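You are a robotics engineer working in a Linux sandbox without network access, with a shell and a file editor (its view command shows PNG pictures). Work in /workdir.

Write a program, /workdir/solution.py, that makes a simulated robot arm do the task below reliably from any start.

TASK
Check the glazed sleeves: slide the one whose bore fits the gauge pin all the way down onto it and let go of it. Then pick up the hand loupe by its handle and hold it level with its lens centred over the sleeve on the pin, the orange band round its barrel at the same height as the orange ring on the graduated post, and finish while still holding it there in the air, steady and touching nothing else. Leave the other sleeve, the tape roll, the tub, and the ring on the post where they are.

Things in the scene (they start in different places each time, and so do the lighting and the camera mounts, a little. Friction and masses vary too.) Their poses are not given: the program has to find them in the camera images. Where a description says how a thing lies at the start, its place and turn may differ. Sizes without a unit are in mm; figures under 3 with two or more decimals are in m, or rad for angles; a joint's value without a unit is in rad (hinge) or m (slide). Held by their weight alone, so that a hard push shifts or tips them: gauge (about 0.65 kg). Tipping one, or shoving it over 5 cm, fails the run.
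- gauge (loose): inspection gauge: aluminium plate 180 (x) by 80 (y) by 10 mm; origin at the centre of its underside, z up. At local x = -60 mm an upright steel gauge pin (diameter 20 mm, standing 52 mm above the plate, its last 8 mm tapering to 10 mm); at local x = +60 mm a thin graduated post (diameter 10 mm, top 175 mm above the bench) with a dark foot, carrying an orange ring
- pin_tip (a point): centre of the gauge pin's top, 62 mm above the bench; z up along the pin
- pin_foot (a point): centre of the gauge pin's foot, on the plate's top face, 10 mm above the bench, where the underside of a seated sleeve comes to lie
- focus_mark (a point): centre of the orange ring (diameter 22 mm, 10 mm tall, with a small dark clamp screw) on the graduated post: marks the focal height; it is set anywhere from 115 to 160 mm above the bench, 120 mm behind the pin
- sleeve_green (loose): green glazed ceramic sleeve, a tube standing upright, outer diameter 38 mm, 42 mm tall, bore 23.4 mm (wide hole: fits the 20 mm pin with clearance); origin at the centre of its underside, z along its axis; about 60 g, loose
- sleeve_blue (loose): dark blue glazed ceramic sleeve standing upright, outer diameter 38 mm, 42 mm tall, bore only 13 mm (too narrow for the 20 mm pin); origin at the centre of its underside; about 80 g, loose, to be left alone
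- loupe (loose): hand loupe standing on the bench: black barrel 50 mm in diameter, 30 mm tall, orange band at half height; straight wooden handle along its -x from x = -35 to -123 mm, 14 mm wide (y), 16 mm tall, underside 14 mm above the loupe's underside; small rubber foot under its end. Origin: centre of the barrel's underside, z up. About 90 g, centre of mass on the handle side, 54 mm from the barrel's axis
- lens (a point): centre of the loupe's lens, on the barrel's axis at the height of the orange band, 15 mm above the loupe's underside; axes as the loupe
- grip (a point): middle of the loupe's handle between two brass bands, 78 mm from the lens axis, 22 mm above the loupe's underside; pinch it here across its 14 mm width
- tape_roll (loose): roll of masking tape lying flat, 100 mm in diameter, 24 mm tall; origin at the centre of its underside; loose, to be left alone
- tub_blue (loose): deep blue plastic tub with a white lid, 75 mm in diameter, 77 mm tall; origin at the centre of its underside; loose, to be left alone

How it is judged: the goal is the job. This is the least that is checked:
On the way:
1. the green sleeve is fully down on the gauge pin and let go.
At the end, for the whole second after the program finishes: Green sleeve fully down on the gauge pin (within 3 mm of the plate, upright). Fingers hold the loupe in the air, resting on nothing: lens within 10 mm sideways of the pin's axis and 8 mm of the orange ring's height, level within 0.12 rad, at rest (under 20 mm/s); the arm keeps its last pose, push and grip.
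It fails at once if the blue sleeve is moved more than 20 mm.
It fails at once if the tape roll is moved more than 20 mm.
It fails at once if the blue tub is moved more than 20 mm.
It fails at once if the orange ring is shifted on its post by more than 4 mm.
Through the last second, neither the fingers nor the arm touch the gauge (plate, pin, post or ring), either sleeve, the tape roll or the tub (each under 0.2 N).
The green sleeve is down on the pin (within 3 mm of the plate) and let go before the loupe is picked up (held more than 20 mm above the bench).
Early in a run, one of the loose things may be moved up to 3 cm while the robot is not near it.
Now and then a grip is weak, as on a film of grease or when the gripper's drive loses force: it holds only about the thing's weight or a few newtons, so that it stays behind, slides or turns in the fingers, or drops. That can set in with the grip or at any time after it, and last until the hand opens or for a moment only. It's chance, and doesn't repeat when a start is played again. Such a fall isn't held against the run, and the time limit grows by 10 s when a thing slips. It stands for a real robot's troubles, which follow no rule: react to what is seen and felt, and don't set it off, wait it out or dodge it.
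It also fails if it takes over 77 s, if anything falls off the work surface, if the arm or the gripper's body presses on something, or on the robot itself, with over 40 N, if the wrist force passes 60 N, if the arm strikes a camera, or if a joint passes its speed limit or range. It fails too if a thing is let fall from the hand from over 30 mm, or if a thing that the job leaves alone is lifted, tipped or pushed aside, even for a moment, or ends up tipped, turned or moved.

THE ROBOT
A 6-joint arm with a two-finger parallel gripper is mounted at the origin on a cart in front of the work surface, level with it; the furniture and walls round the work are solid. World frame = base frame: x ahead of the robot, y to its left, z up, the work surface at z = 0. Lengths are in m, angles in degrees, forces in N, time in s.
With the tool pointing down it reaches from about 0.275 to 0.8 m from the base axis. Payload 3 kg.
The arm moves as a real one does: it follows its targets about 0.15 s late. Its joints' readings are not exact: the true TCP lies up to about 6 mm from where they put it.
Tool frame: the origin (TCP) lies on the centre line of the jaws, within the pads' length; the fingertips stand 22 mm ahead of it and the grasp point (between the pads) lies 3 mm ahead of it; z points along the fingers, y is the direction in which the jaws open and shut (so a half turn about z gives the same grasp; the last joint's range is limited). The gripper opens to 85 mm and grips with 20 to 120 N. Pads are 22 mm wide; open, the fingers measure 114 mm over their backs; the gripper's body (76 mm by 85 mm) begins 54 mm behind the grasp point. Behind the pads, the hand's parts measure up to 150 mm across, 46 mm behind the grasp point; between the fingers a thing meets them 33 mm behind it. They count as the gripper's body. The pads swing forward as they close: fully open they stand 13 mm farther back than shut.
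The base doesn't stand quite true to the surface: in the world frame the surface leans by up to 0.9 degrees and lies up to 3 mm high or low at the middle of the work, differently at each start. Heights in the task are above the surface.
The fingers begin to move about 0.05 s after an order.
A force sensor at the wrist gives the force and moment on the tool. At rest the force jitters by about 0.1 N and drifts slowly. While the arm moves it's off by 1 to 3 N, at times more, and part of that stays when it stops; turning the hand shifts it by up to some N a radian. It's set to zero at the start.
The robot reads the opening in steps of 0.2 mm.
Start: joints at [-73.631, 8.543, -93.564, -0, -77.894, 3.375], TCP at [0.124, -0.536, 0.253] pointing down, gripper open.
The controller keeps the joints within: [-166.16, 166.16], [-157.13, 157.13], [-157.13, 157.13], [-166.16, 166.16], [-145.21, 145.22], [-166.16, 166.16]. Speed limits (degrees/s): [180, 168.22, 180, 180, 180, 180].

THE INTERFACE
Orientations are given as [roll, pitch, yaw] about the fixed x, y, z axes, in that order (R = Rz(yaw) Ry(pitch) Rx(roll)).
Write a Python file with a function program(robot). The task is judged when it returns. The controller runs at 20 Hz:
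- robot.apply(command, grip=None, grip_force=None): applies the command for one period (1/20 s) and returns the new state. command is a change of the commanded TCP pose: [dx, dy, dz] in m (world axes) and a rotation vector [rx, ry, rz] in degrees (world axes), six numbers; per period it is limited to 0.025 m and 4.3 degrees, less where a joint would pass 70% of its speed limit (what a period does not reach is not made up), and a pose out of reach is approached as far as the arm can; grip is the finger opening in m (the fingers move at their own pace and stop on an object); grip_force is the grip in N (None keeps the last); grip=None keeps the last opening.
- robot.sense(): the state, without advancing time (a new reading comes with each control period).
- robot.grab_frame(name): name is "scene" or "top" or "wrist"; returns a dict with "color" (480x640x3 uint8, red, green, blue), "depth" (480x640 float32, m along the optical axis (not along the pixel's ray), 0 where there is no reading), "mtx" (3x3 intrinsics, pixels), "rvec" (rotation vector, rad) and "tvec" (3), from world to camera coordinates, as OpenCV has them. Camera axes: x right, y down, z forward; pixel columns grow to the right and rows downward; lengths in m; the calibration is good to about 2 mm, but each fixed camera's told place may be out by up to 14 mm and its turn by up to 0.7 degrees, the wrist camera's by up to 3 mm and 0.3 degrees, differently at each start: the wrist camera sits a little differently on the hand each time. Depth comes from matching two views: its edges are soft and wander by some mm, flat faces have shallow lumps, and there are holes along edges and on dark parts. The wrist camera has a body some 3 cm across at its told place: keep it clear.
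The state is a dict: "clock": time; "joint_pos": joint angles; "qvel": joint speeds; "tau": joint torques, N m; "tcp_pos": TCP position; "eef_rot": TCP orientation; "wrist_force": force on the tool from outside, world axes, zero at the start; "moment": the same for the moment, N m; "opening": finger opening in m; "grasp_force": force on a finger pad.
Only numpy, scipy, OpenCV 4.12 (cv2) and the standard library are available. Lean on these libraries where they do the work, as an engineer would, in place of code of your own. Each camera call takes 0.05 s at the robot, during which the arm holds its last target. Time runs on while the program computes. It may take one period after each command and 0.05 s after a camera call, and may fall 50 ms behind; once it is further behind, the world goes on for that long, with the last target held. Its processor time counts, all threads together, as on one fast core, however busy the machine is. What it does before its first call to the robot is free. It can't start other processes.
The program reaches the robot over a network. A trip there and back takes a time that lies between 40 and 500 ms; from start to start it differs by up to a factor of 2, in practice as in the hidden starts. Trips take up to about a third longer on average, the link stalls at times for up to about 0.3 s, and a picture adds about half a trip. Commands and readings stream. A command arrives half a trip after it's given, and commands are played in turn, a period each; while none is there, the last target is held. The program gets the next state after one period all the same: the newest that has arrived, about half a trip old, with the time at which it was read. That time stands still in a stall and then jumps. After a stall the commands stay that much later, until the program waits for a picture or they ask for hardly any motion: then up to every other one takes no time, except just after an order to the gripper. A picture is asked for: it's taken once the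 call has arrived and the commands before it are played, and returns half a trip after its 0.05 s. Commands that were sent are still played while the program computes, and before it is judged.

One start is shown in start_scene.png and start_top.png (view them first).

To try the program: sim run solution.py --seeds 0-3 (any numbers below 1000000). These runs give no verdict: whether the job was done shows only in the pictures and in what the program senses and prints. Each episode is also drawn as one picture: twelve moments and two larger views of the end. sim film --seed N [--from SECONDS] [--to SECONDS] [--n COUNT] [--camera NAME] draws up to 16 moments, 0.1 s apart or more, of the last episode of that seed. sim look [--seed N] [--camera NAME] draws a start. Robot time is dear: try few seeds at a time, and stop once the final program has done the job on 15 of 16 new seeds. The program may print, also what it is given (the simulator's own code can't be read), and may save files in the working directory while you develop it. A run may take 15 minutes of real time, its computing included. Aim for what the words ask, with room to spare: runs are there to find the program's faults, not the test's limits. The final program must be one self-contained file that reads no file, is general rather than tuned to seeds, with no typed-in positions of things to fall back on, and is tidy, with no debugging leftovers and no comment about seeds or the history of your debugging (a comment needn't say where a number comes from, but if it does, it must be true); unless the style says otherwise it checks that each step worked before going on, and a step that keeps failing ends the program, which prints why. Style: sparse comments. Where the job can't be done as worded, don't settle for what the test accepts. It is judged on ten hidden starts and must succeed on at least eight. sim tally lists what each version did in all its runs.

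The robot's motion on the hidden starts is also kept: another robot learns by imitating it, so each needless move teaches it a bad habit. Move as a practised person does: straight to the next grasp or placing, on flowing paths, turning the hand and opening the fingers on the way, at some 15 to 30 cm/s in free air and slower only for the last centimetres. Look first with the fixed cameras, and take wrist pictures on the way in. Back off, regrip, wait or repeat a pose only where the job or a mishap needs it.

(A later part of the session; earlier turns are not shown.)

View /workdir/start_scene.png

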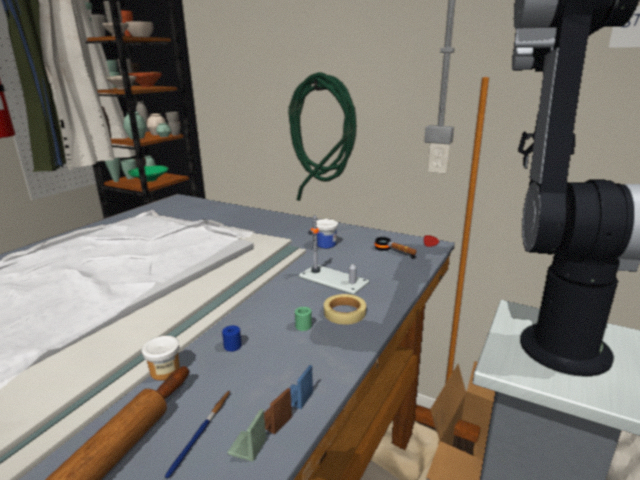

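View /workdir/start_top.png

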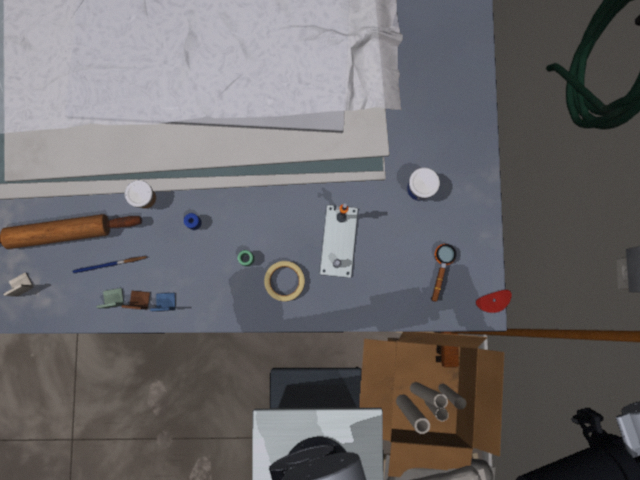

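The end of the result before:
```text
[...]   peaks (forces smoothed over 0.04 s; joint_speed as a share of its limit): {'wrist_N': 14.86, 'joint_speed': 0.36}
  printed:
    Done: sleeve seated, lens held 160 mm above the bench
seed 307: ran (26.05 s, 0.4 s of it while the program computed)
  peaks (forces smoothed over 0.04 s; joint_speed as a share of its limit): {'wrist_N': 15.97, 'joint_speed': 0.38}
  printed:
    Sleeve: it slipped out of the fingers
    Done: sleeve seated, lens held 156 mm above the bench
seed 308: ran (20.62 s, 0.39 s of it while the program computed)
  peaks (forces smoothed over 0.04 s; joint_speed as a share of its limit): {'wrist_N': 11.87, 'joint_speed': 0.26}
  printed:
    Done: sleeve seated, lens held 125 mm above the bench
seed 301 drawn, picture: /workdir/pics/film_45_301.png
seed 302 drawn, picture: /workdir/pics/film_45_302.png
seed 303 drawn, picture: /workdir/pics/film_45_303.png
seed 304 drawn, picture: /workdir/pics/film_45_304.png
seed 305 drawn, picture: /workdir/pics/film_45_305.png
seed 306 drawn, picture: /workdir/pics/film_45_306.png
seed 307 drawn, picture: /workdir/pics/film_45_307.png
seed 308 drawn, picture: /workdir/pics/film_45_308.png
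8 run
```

```bash
cd /workdir; sim run solution.py --seeds 309-316
```

View /workdir/pics/film_45_301.png

```text
seed 309: ran (19.02 s, 0.37 s of it while the program computed)
  peaks (forces smoothed over 0.04 s; joint_speed as a share of its limit): {'wrist_N': 16.73, 'joint_speed': 0.46}
  printed:
    Done: sleeve seated, lens held 127 mm above the bench
seed 310: ran (20.02 s, 0.33 s of it while the program computed)
  peaks (forces smoothed over 0.04 s; joint_speed as a share of its limit): {'wrist_N': 11.68, 'joint_speed': 0.25}
  printed:
    Done: sleeve seated, lens held 125 mm above the bench
seed 311: ran (25.88 s, 0.62 s of it while the program computed)
  peaks (forces smoothed over 0.04 s; joint_speed as a share of its limit): {'wrist_N': 11.66, 'joint_speed': 0.56}
  printed:
    Loupe: the grip has gone weak
    Done: sleeve seated, lens held 121 mm above the bench
seed 312: ran (19.72 s, 0.32 s of it while the program computed)
  peaks (forces smoothed over 0.04 s; joint_speed as a share of its limit): {'wrist_N': 11.7, 'joint_speed': 0.24}
  printed:
    Done: sleeve seated, lens held 139 mm above the bench
seed 313: ran (20.06 s, 0.39 s of it while the program computed)
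  peaks (forces smoothed over 0.04 s; joint_speed as a share of its limit): {'wrist_N': 17.73, 'joint_speed': 0.32}
  printed:
    Done: sleeve seated, lens held 142 mm above the bench
seed 314: ran (25.55 s, 0.42 s of it while the program computed)
  peaks (forces smoothed over 0.04 s; joint_speed as a share of its limit): {'wrist_N': 13.67, 'joint_speed': 0.26}
  printed:
    Loupe: it gave way in the fingers
    Done: sleeve seated, lens held 121 mm above the bench
seed 315: ran (22.26 s, 0.38 s of it while the program computed)
  peaks (forces smoothed over 0.04 s; joint_speed as a share of its limit): {'wrist_N': 12.81, 'joint_speed': 0.25}
  printed:
    Done: sleeve seated, lens held 140 mm above the bench
seed 316: ran (19.14 s, 0.32 s of it while the program computed)
  peaks (forces smoothed over 0.04 s; joint_speed as a share of its limit): {'wrist_N': 14.48, 'joint_speed': 0.29}
  printed:
    Done: sleeve seated, lens held 119 mm above the bench
seed 309 drawn, picture: /workdir/pics/film_53_309.png
seed 310 drawn, picture: /workdir/pics/film_53_310.png
seed 311 drawn, picture: /workdir/pics/film_53_311.png
seed 312 drawn, picture: /workdir/pics/film_53_312.png
seed 313 drawn, picture: /workdir/pics/film_53_313.png
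seed 314 drawn, picture: /workdir/pics/film_53_314.png
seed 315 drawn, picture: /workdir/pics/film_53_315.png
seed 316 drawn, picture: /workdir/pics/film_53_316.png
8 run
```

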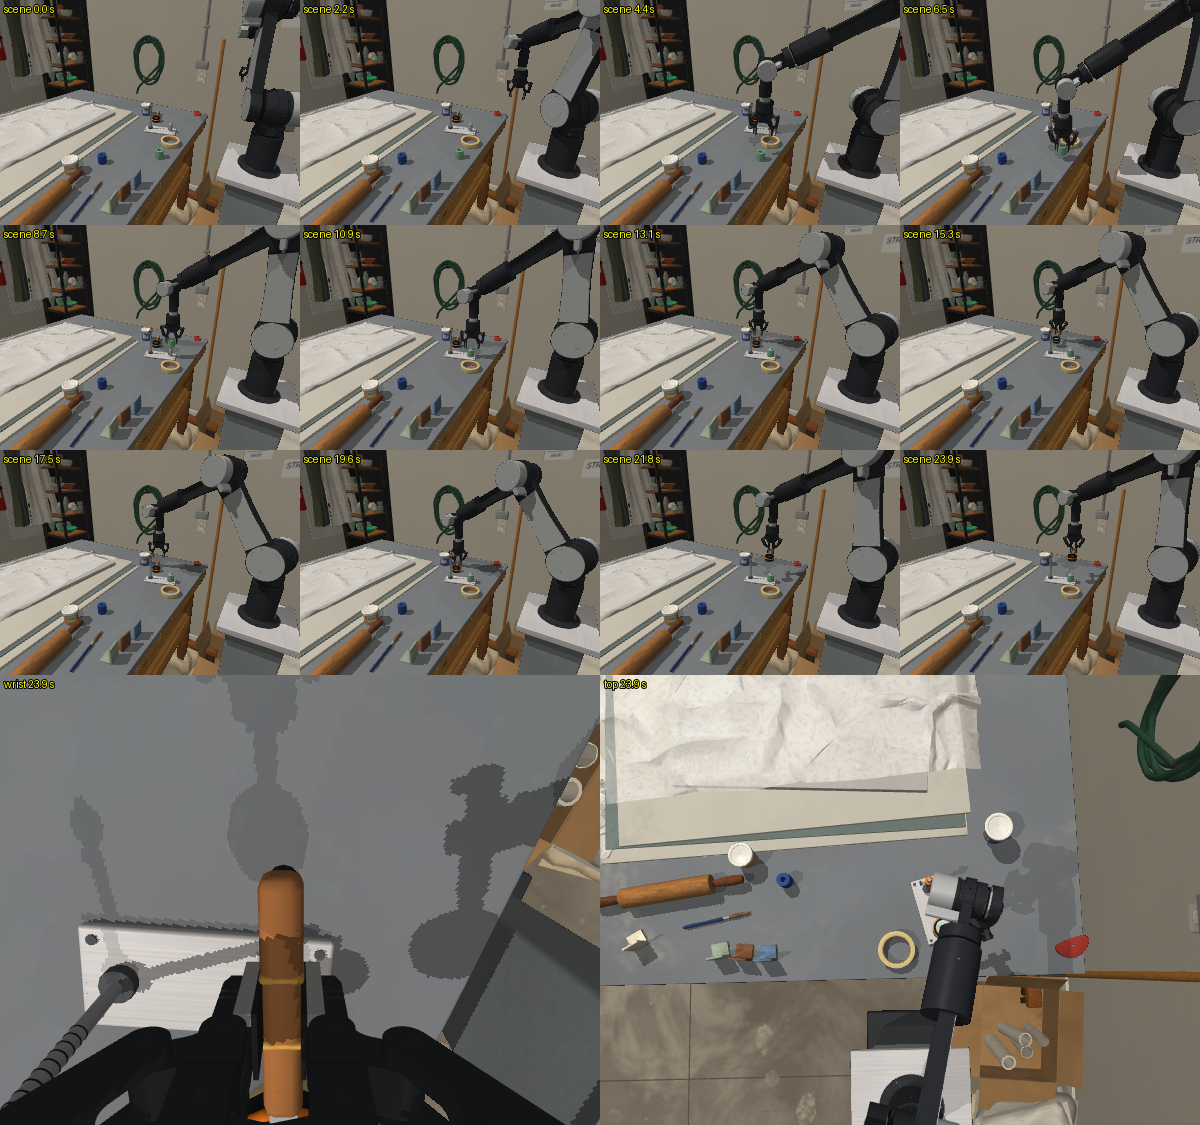

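```bash
cd /workdir; rm -f ends.txt; for p in 301:23.9 302:20.8 303:19.8 304:20.6 305:20.7 306:21.0 307:26.0 308:20.6 309:19.0 310:20.0 311:25.8 312:19.7 313:20.0 314:25.5 315:22.2 316:19.1; do sim film --seed ${p%:*} --from 0 --to ${p#*:} --n 2 --camera scene | awk '{print $2}' >> ends.txt; done; python3 - <<'E'
import cv2,numpy as np,glob
N=open('ends.txt').read().split();print(cv2.imread(N[0]).shape)
T=[]
for s in range(301,317):
    im=cv2.imread(glob.glob(f'pics/film_*_{s}.png')[0]);t=np.hstack([cv2.resize(im[675:,:600],(300,225),interpolation=cv2.INTER_AREA),cv2.resize(im[675+130:675+320,600+120:600+480],(426,225))]);cv2.putText(t,str(s),(5,215),0,.7,(0,255,255),2);T.append(t)
cv2.imwrite('m2.png',np.vstack([np.hstack(T[i:i+2]) for i in range(0,16,2)]))
E
```

View /workdir/m2.png

```text
(450, 1200, 3)
```

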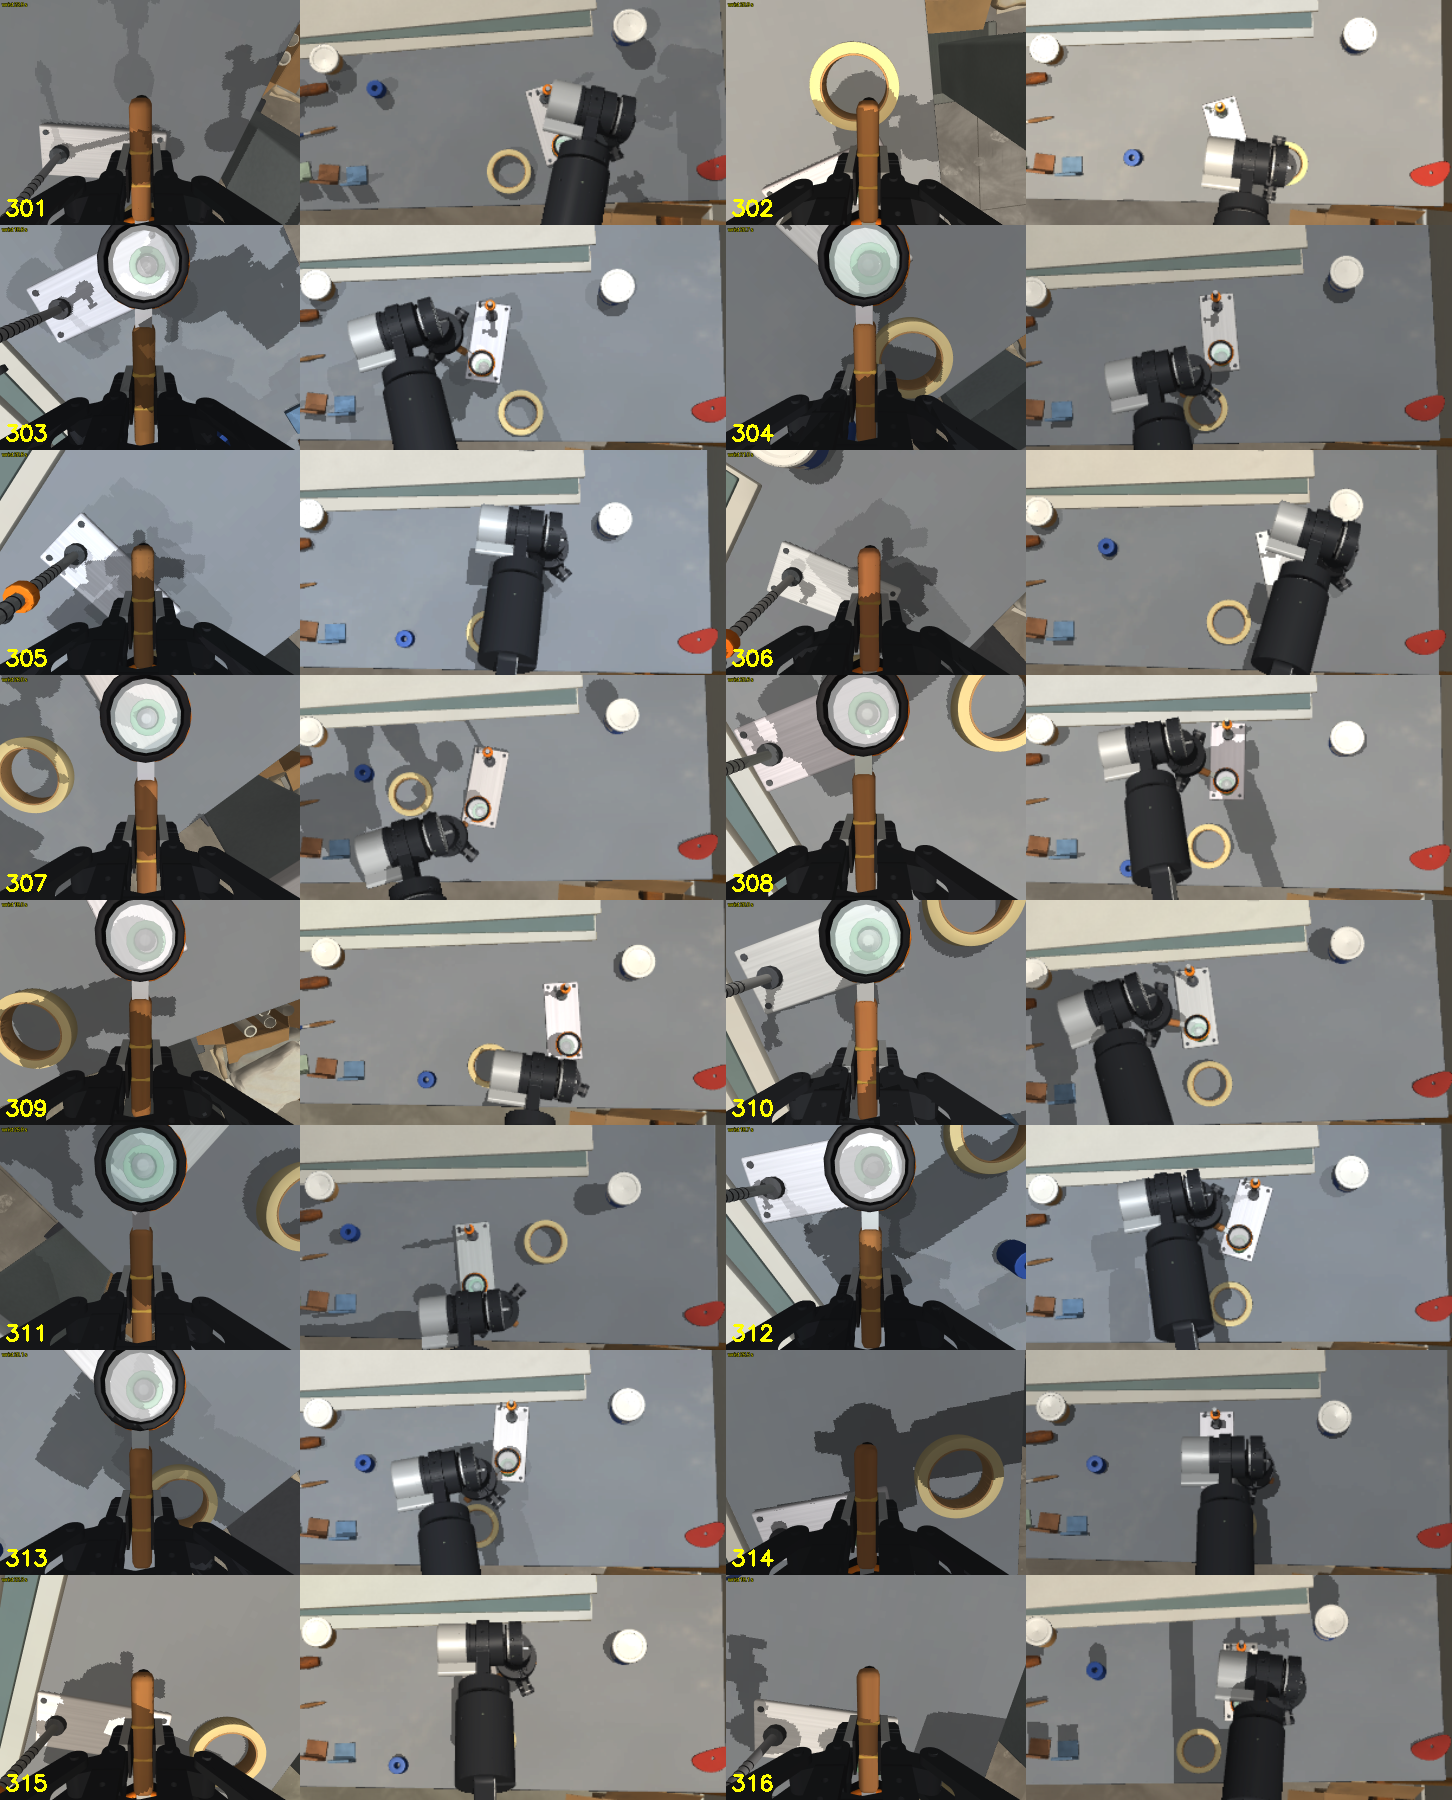

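```bash
cd /workdir; python3 - <<'E'
import cv2,numpy as np
N=open('ends.txt').read().split();T=[]
for s,n in zip(range(301,317),N):
    im=cv2.imread(n);t=np.hstack([cv2.resize(im[160:345,o+185:o+405],None,fx=2.1,fy=2.1,interpolation=cv2.INTER_CUBIC) for o in (0,600)]);cv2.putText(t,str(s),(5,25),0,.8,(0,255,255),2);T.append(t)
cv2.imwrite('m.png',np.vstack([np.hstack(T[i:i+2]) for i in range(0,8,2)]));cv2.imwrite('m2.png',np.vstack([np.hstack(T[i:i+2]) for i in range(8,16,2)]))
E
sim tally | tail -30; python3 -m pyflakes solution.py 2>&1 | head; grep -n '#' solution.py | grep -v -- ---; md5sum solution.py
```

View /workdir/m.png

View /workdir/m2.png

```text
version 1, probe0.py: 3 runs, on seeds 1-3; peak wrist force 0 N, highest fall 0 mm, largest shift of a thing to be left alone 0 mm
version 2, probe1.py: 1 runs, on seeds 1; peak wrist force 1 N, highest fall 0 mm, largest shift of a thing to be left alone 0 mm
version 3, dev.py: 4 runs, on seeds 1-2; peak wrist force 16 N, highest fall 0 mm, largest shift of a thing to be left alone 0 mm
version 4, dev.py: 4 runs, on seeds 3-6; peak wrist force 16 N, highest fall 0 mm, largest shift of a thing to be left alone 0 mm
version 5, dev.py: 4 runs, on seeds 5,7-9; peak wrist force 17 N, highest fall 0 mm, largest shift of a thing to be left alone 0 mm
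version 6, t1.py: 2 runs, on seeds 1,8; peak wrist force 26 N, highest fall 55 mm, largest shift of a thing to be left alone 0 mm
version 7, t2.py: 2 runs, on seeds 4,9; peak wrist force 12 N, highest fall 0 mm, largest shift of a thing to be left alone 0 mm
version 8, t3.py: 1 runs, on seeds 4; peak wrist force 12 N, highest fall 0 mm, largest shift of a thing to be left alone 0 mm
version 9, t4.py: 3 runs, on seeds 2,6; peak wrist force 63 N, highest fall 0 mm, largest shift of a thing to be left alone 0 mm
version 10, dev.py: 5 runs, on seeds 100-103,206; peak wrist force 15 N, highest fall 0 mm, largest shift of a thing to be left alone 0 mm
version 11, solution.py: 8 runs, on seeds 200-207; peak wrist force 15 N, highest fall 0 mm, largest shift of a thing to be left alone 1 mm
version 12, solution.py as it stands: 16 runs, on seeds 301-316; peak wrist force 18 N, highest fall 0 mm, largest shift of a thing to be left alone 14 mm
11:FAST, NEAR, SLOW = 0.28, 0.16, 0.06    # m/s
12:TURN_RATE = 72.0                       # deg/s
13:WRIST_RANGE, LEANING_RANGE = 156, 120  # hand yaw either side of the arm's bearing, deg
18:SEAT = PLATE_TOP + SLEEVE_HALF         # height of the seated sleeve's centre
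21:SLEEVE_TCP, LOUPE_TCP = 0.013, 0.031   # TCP above the sleeve's centre and the loupe's underside
25:PAD_FRONT = 0.011                      # tool x of the pads' side towards the wrist camera
230:        self.wood = (r > 1.25 * g) & (r > 1.7 * b)   # takes in the orange ring too
394:    # The barrel's inner and outer walls can be mistaken for each other, so start on either side too.
456:        self.load = None   # the held thing's shape
457:        self.held = None   # its pose in the tool frame
545:        self.planes = {}   # the bench as each fixed camera has it
577:        self.doubt = 0.025   # how far off the gauge may be until the wrist camera has seen it
722:                ends.reverse()   # a sleeve falls top first, away from where it stood
7f54865980237f6c88bf9ecddea173b1  solution.py
```

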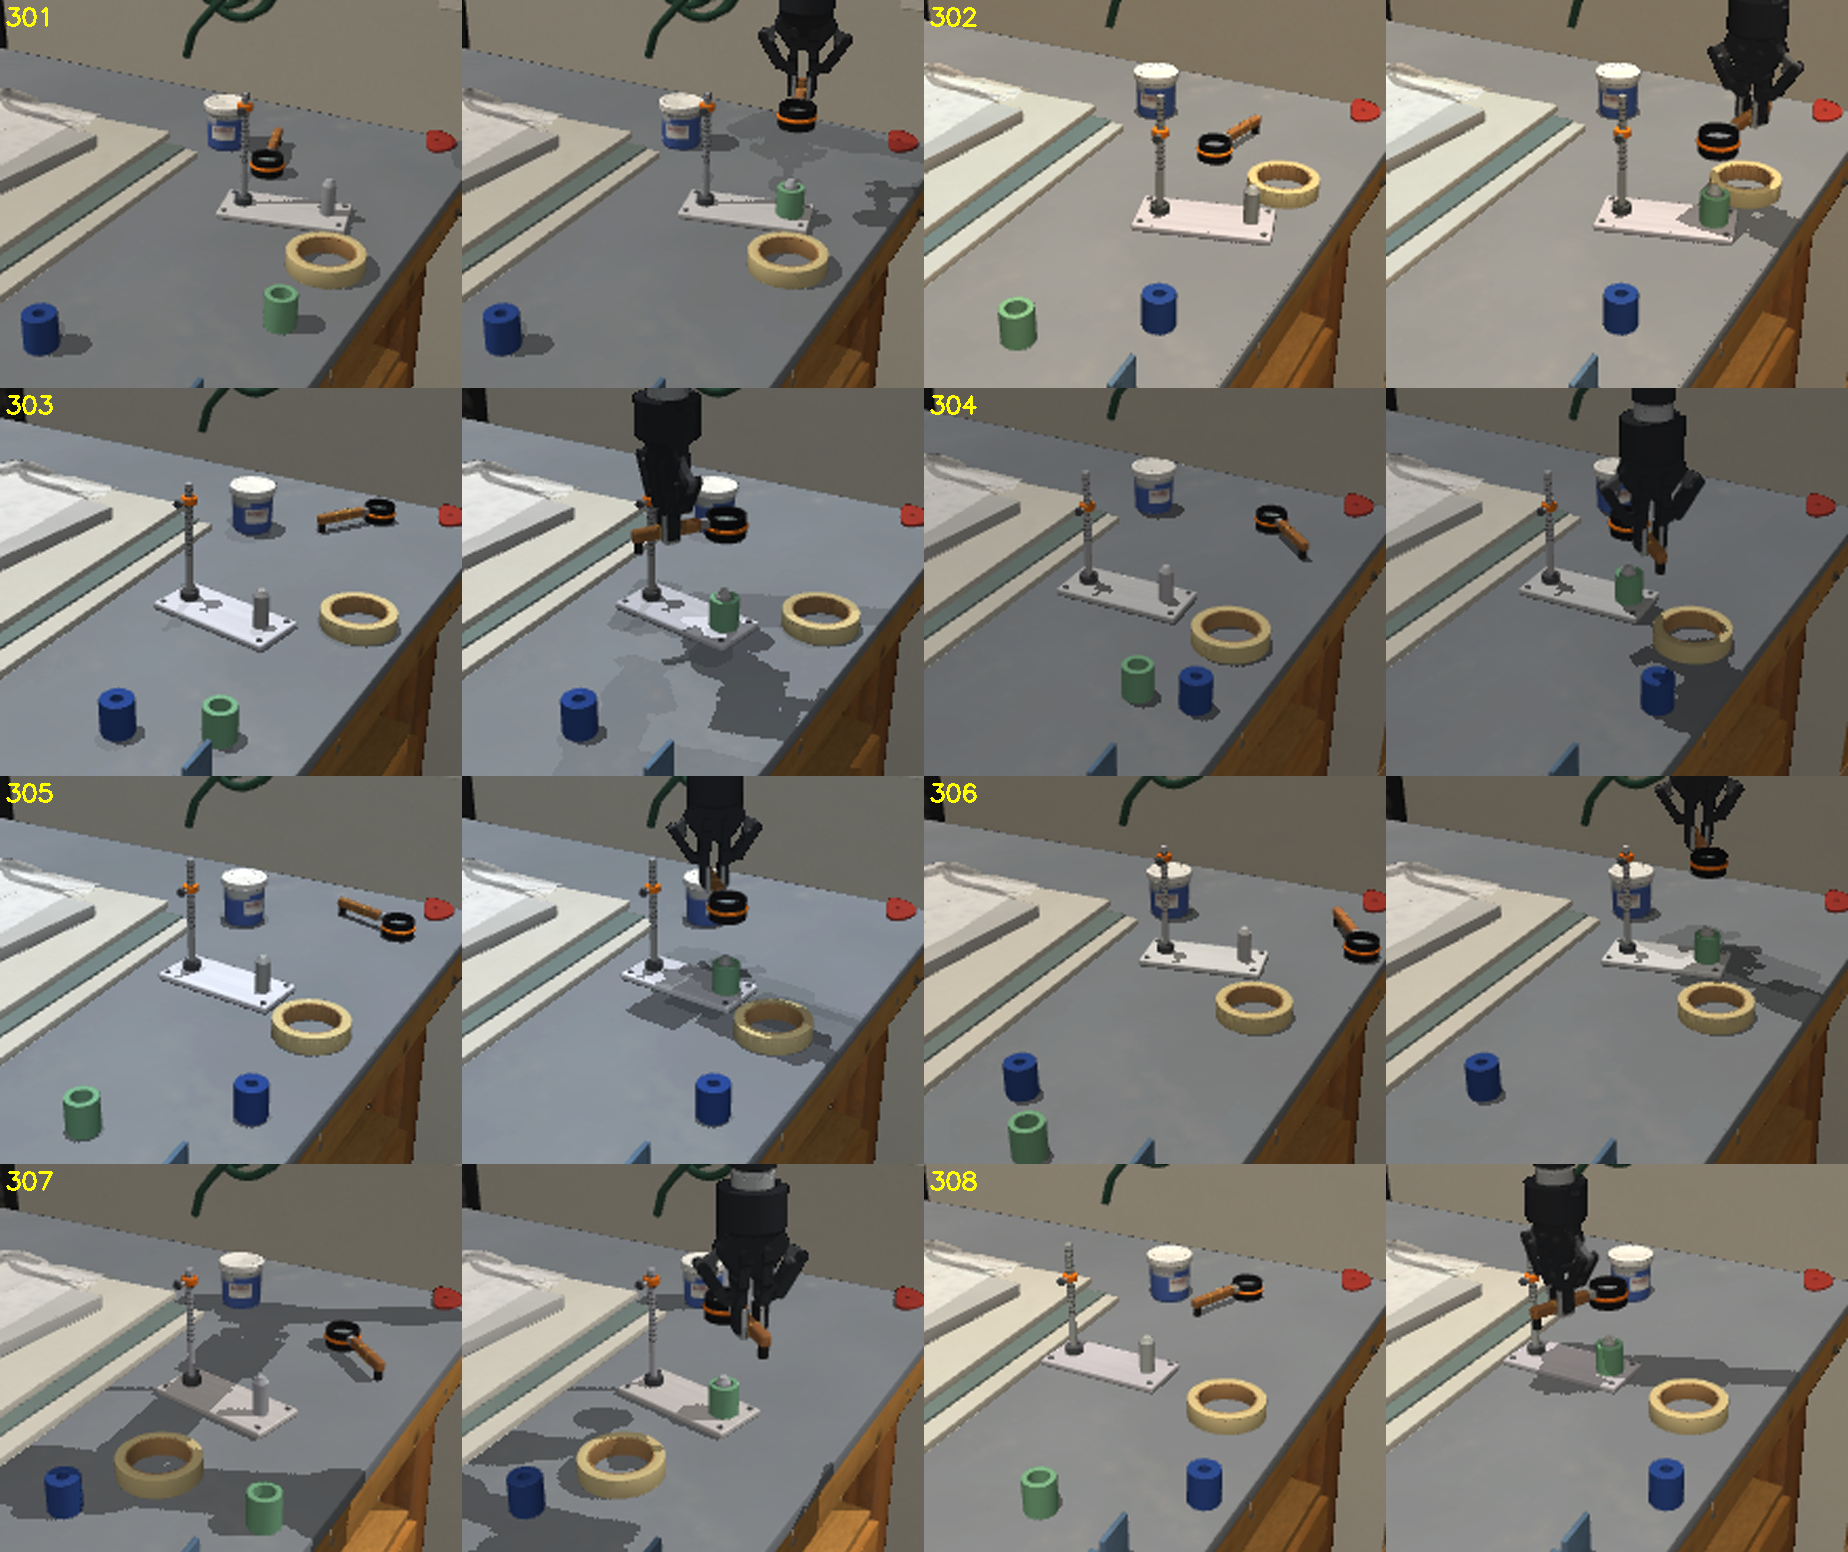

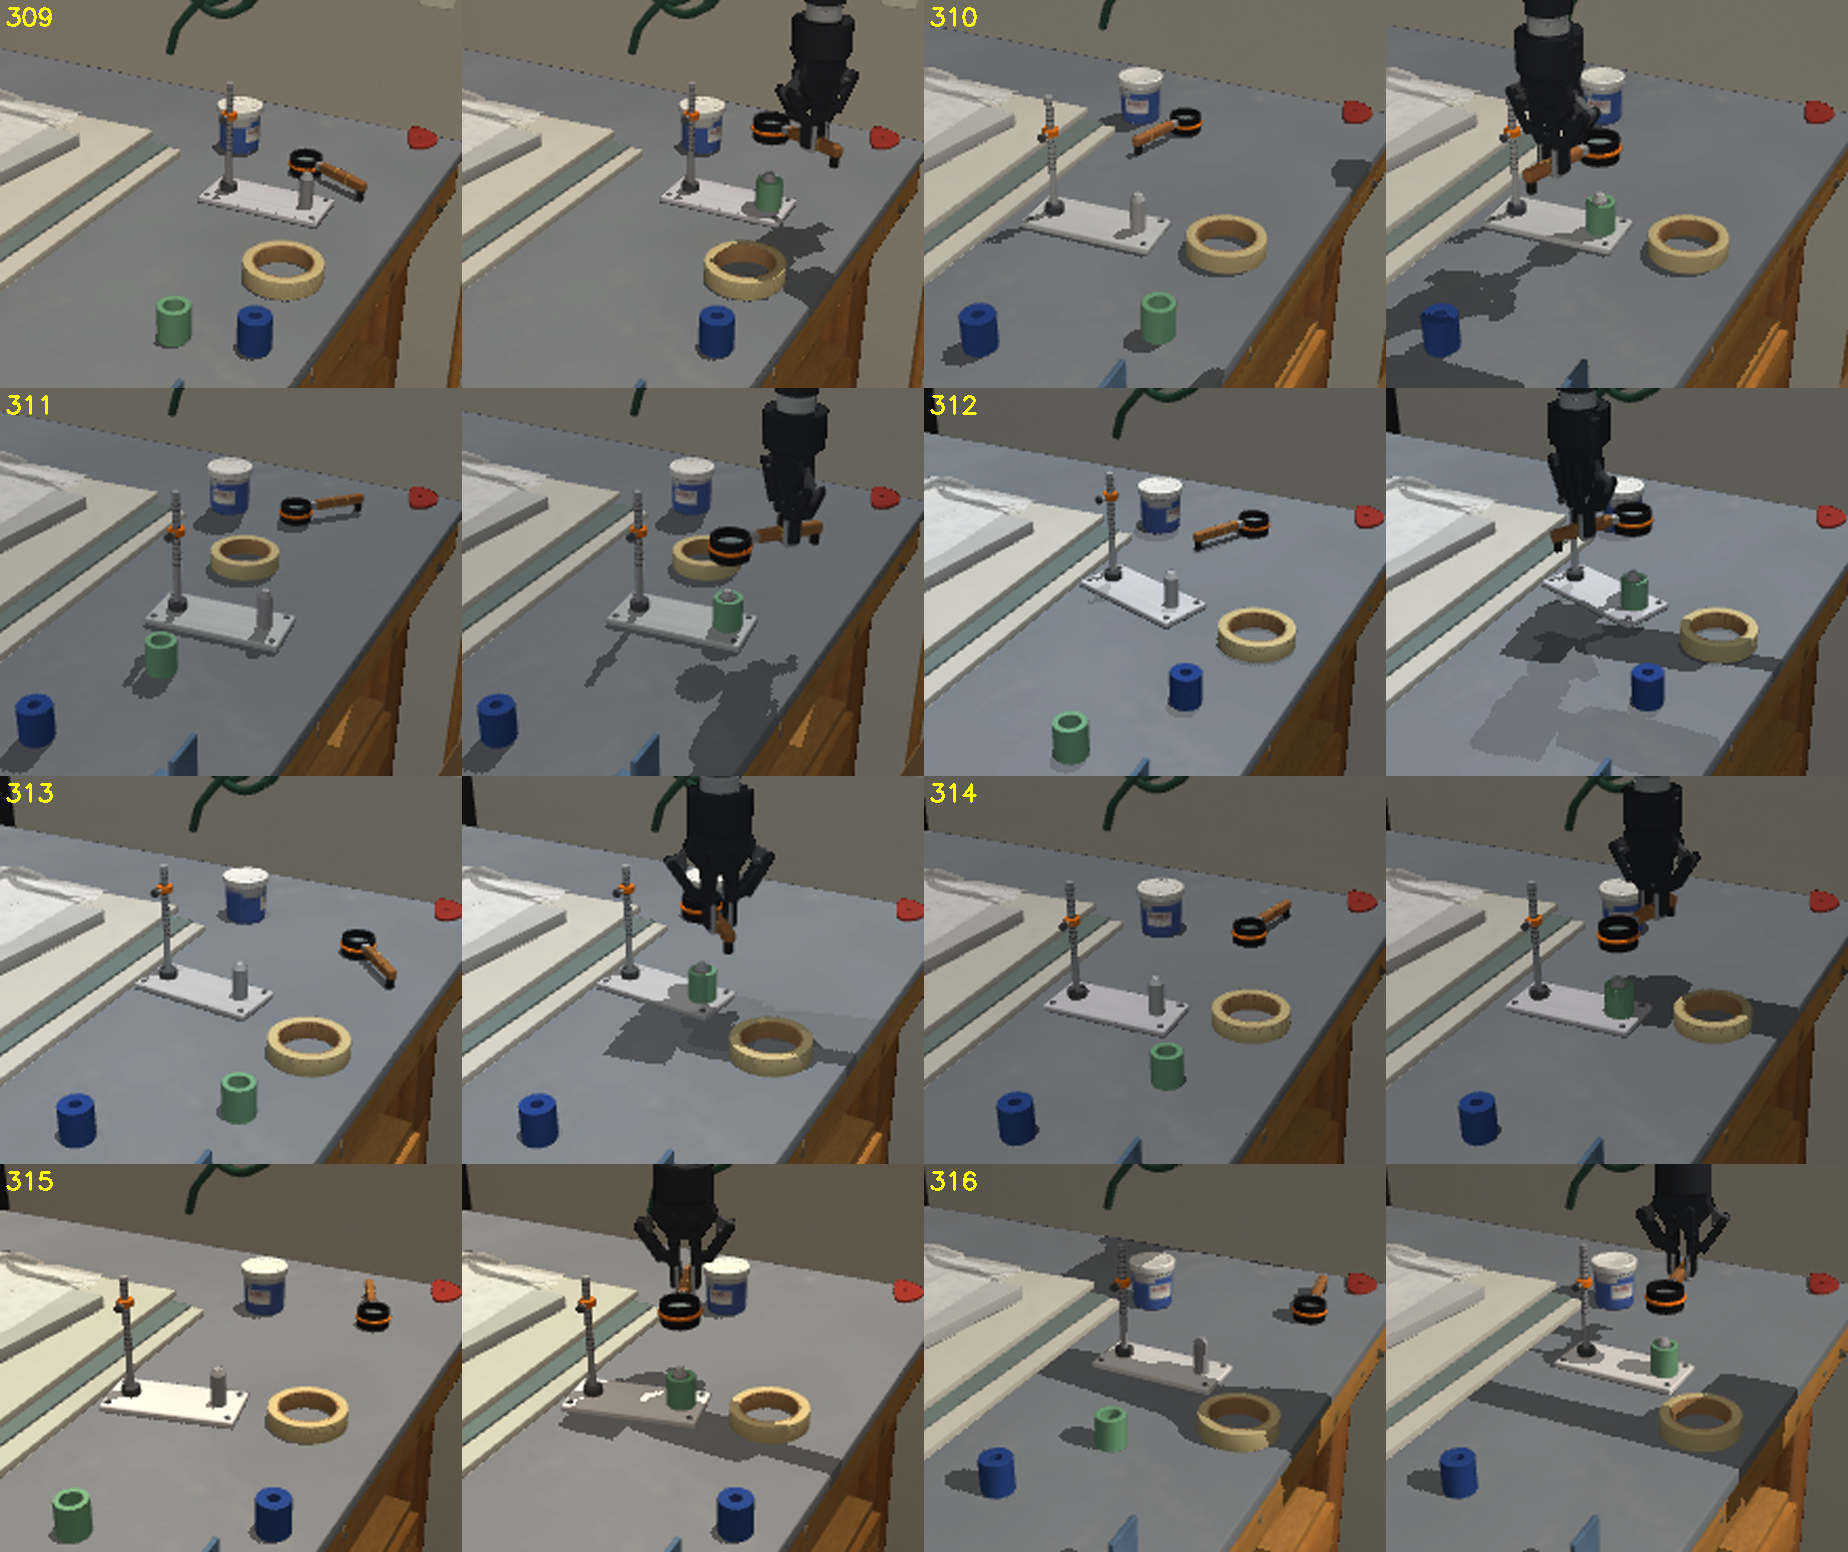

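```bash
cd /workdir; python3 - <<'E'
import cv2,numpy as np
N=open('ends.txt').read().split();T=[]
for s,n in zip(range(301,317),N):
    im=cv2.imread(n);a,b=[im[170:370,o+170:o+410] for o in (0,600)]
    t=cv2.resize(np.clip(cv2.absdiff(a,b).astype(int)*3,0,255).astype(np.uint8),None,fx=1.9,fy=1.9);cv2.putText(t,str(s),(5,25),0,.8,(0,255,255),2);T.append(t)
cv2.imwrite('m.png',np.vstack([np.hstack(T[i:i+4]) for i in range(0,16,4)]))
E
sim film --seed 301 --from 12 --to 20.5 --n 16 --camera wrist
```

View /workdir/m.png

```text
picture: /workdir/pics/part_20_301.png
```

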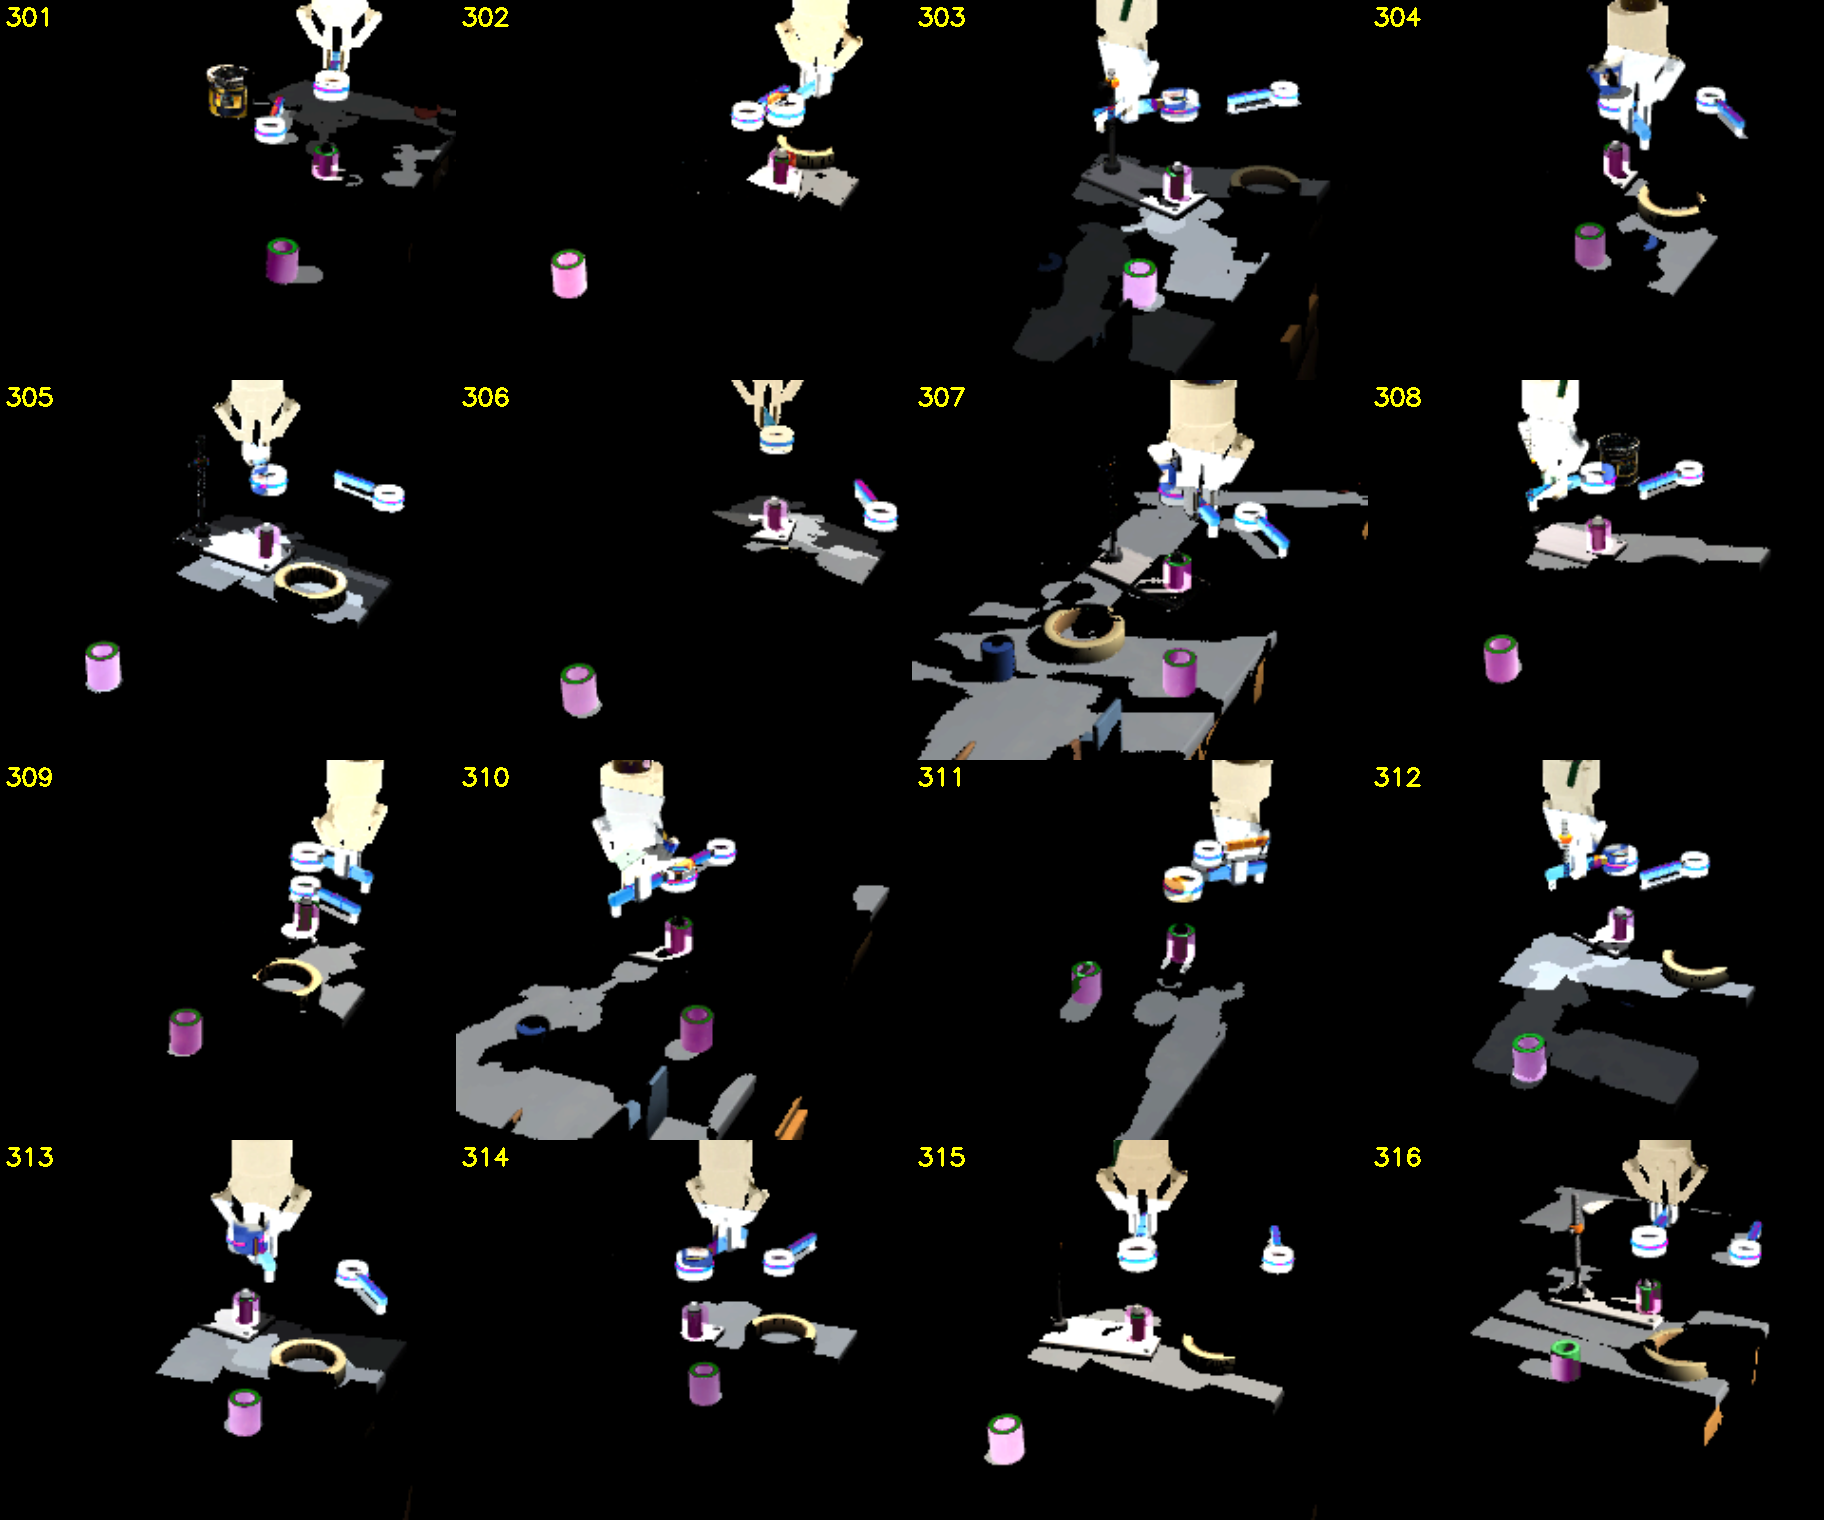

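View /workdir/pics/part_20_301.png

```bash
cd /workdir; cp $(sim film --seed 301 --from 13.4 --to 18.6 --n 16 --camera scene | awk '{print $2}') f1.png; cp $(sim film --seed 308 --from 13.5 --to 18.5 --n 16 --camera wrist | awk '{print $2}') f2.png; for t in 13.8 14.3 17.2 17.6; do sim film --seed 301 --from $t --to $(echo "$t 0.25" | awk '{print $1+$2}') --n 2 --camera scene | awk '{print $2}'; done > l.txt; python3 - <<'E'
import cv2,numpy as np
T=[cv2.resize(cv2.imread(n)[130:250,o+240:o+360],None,fx=4,fy=4,interpolation=cv2.INTER_CUBIC) for n in open('l.txt').read().split() for o in (0,600)]
cv2.imwrite('m.png',np.vstack([np.hstack(T[:4]),np.hstack(T[4:])]))
E
```

View /workdir/m.png

View /workdir/f2.png

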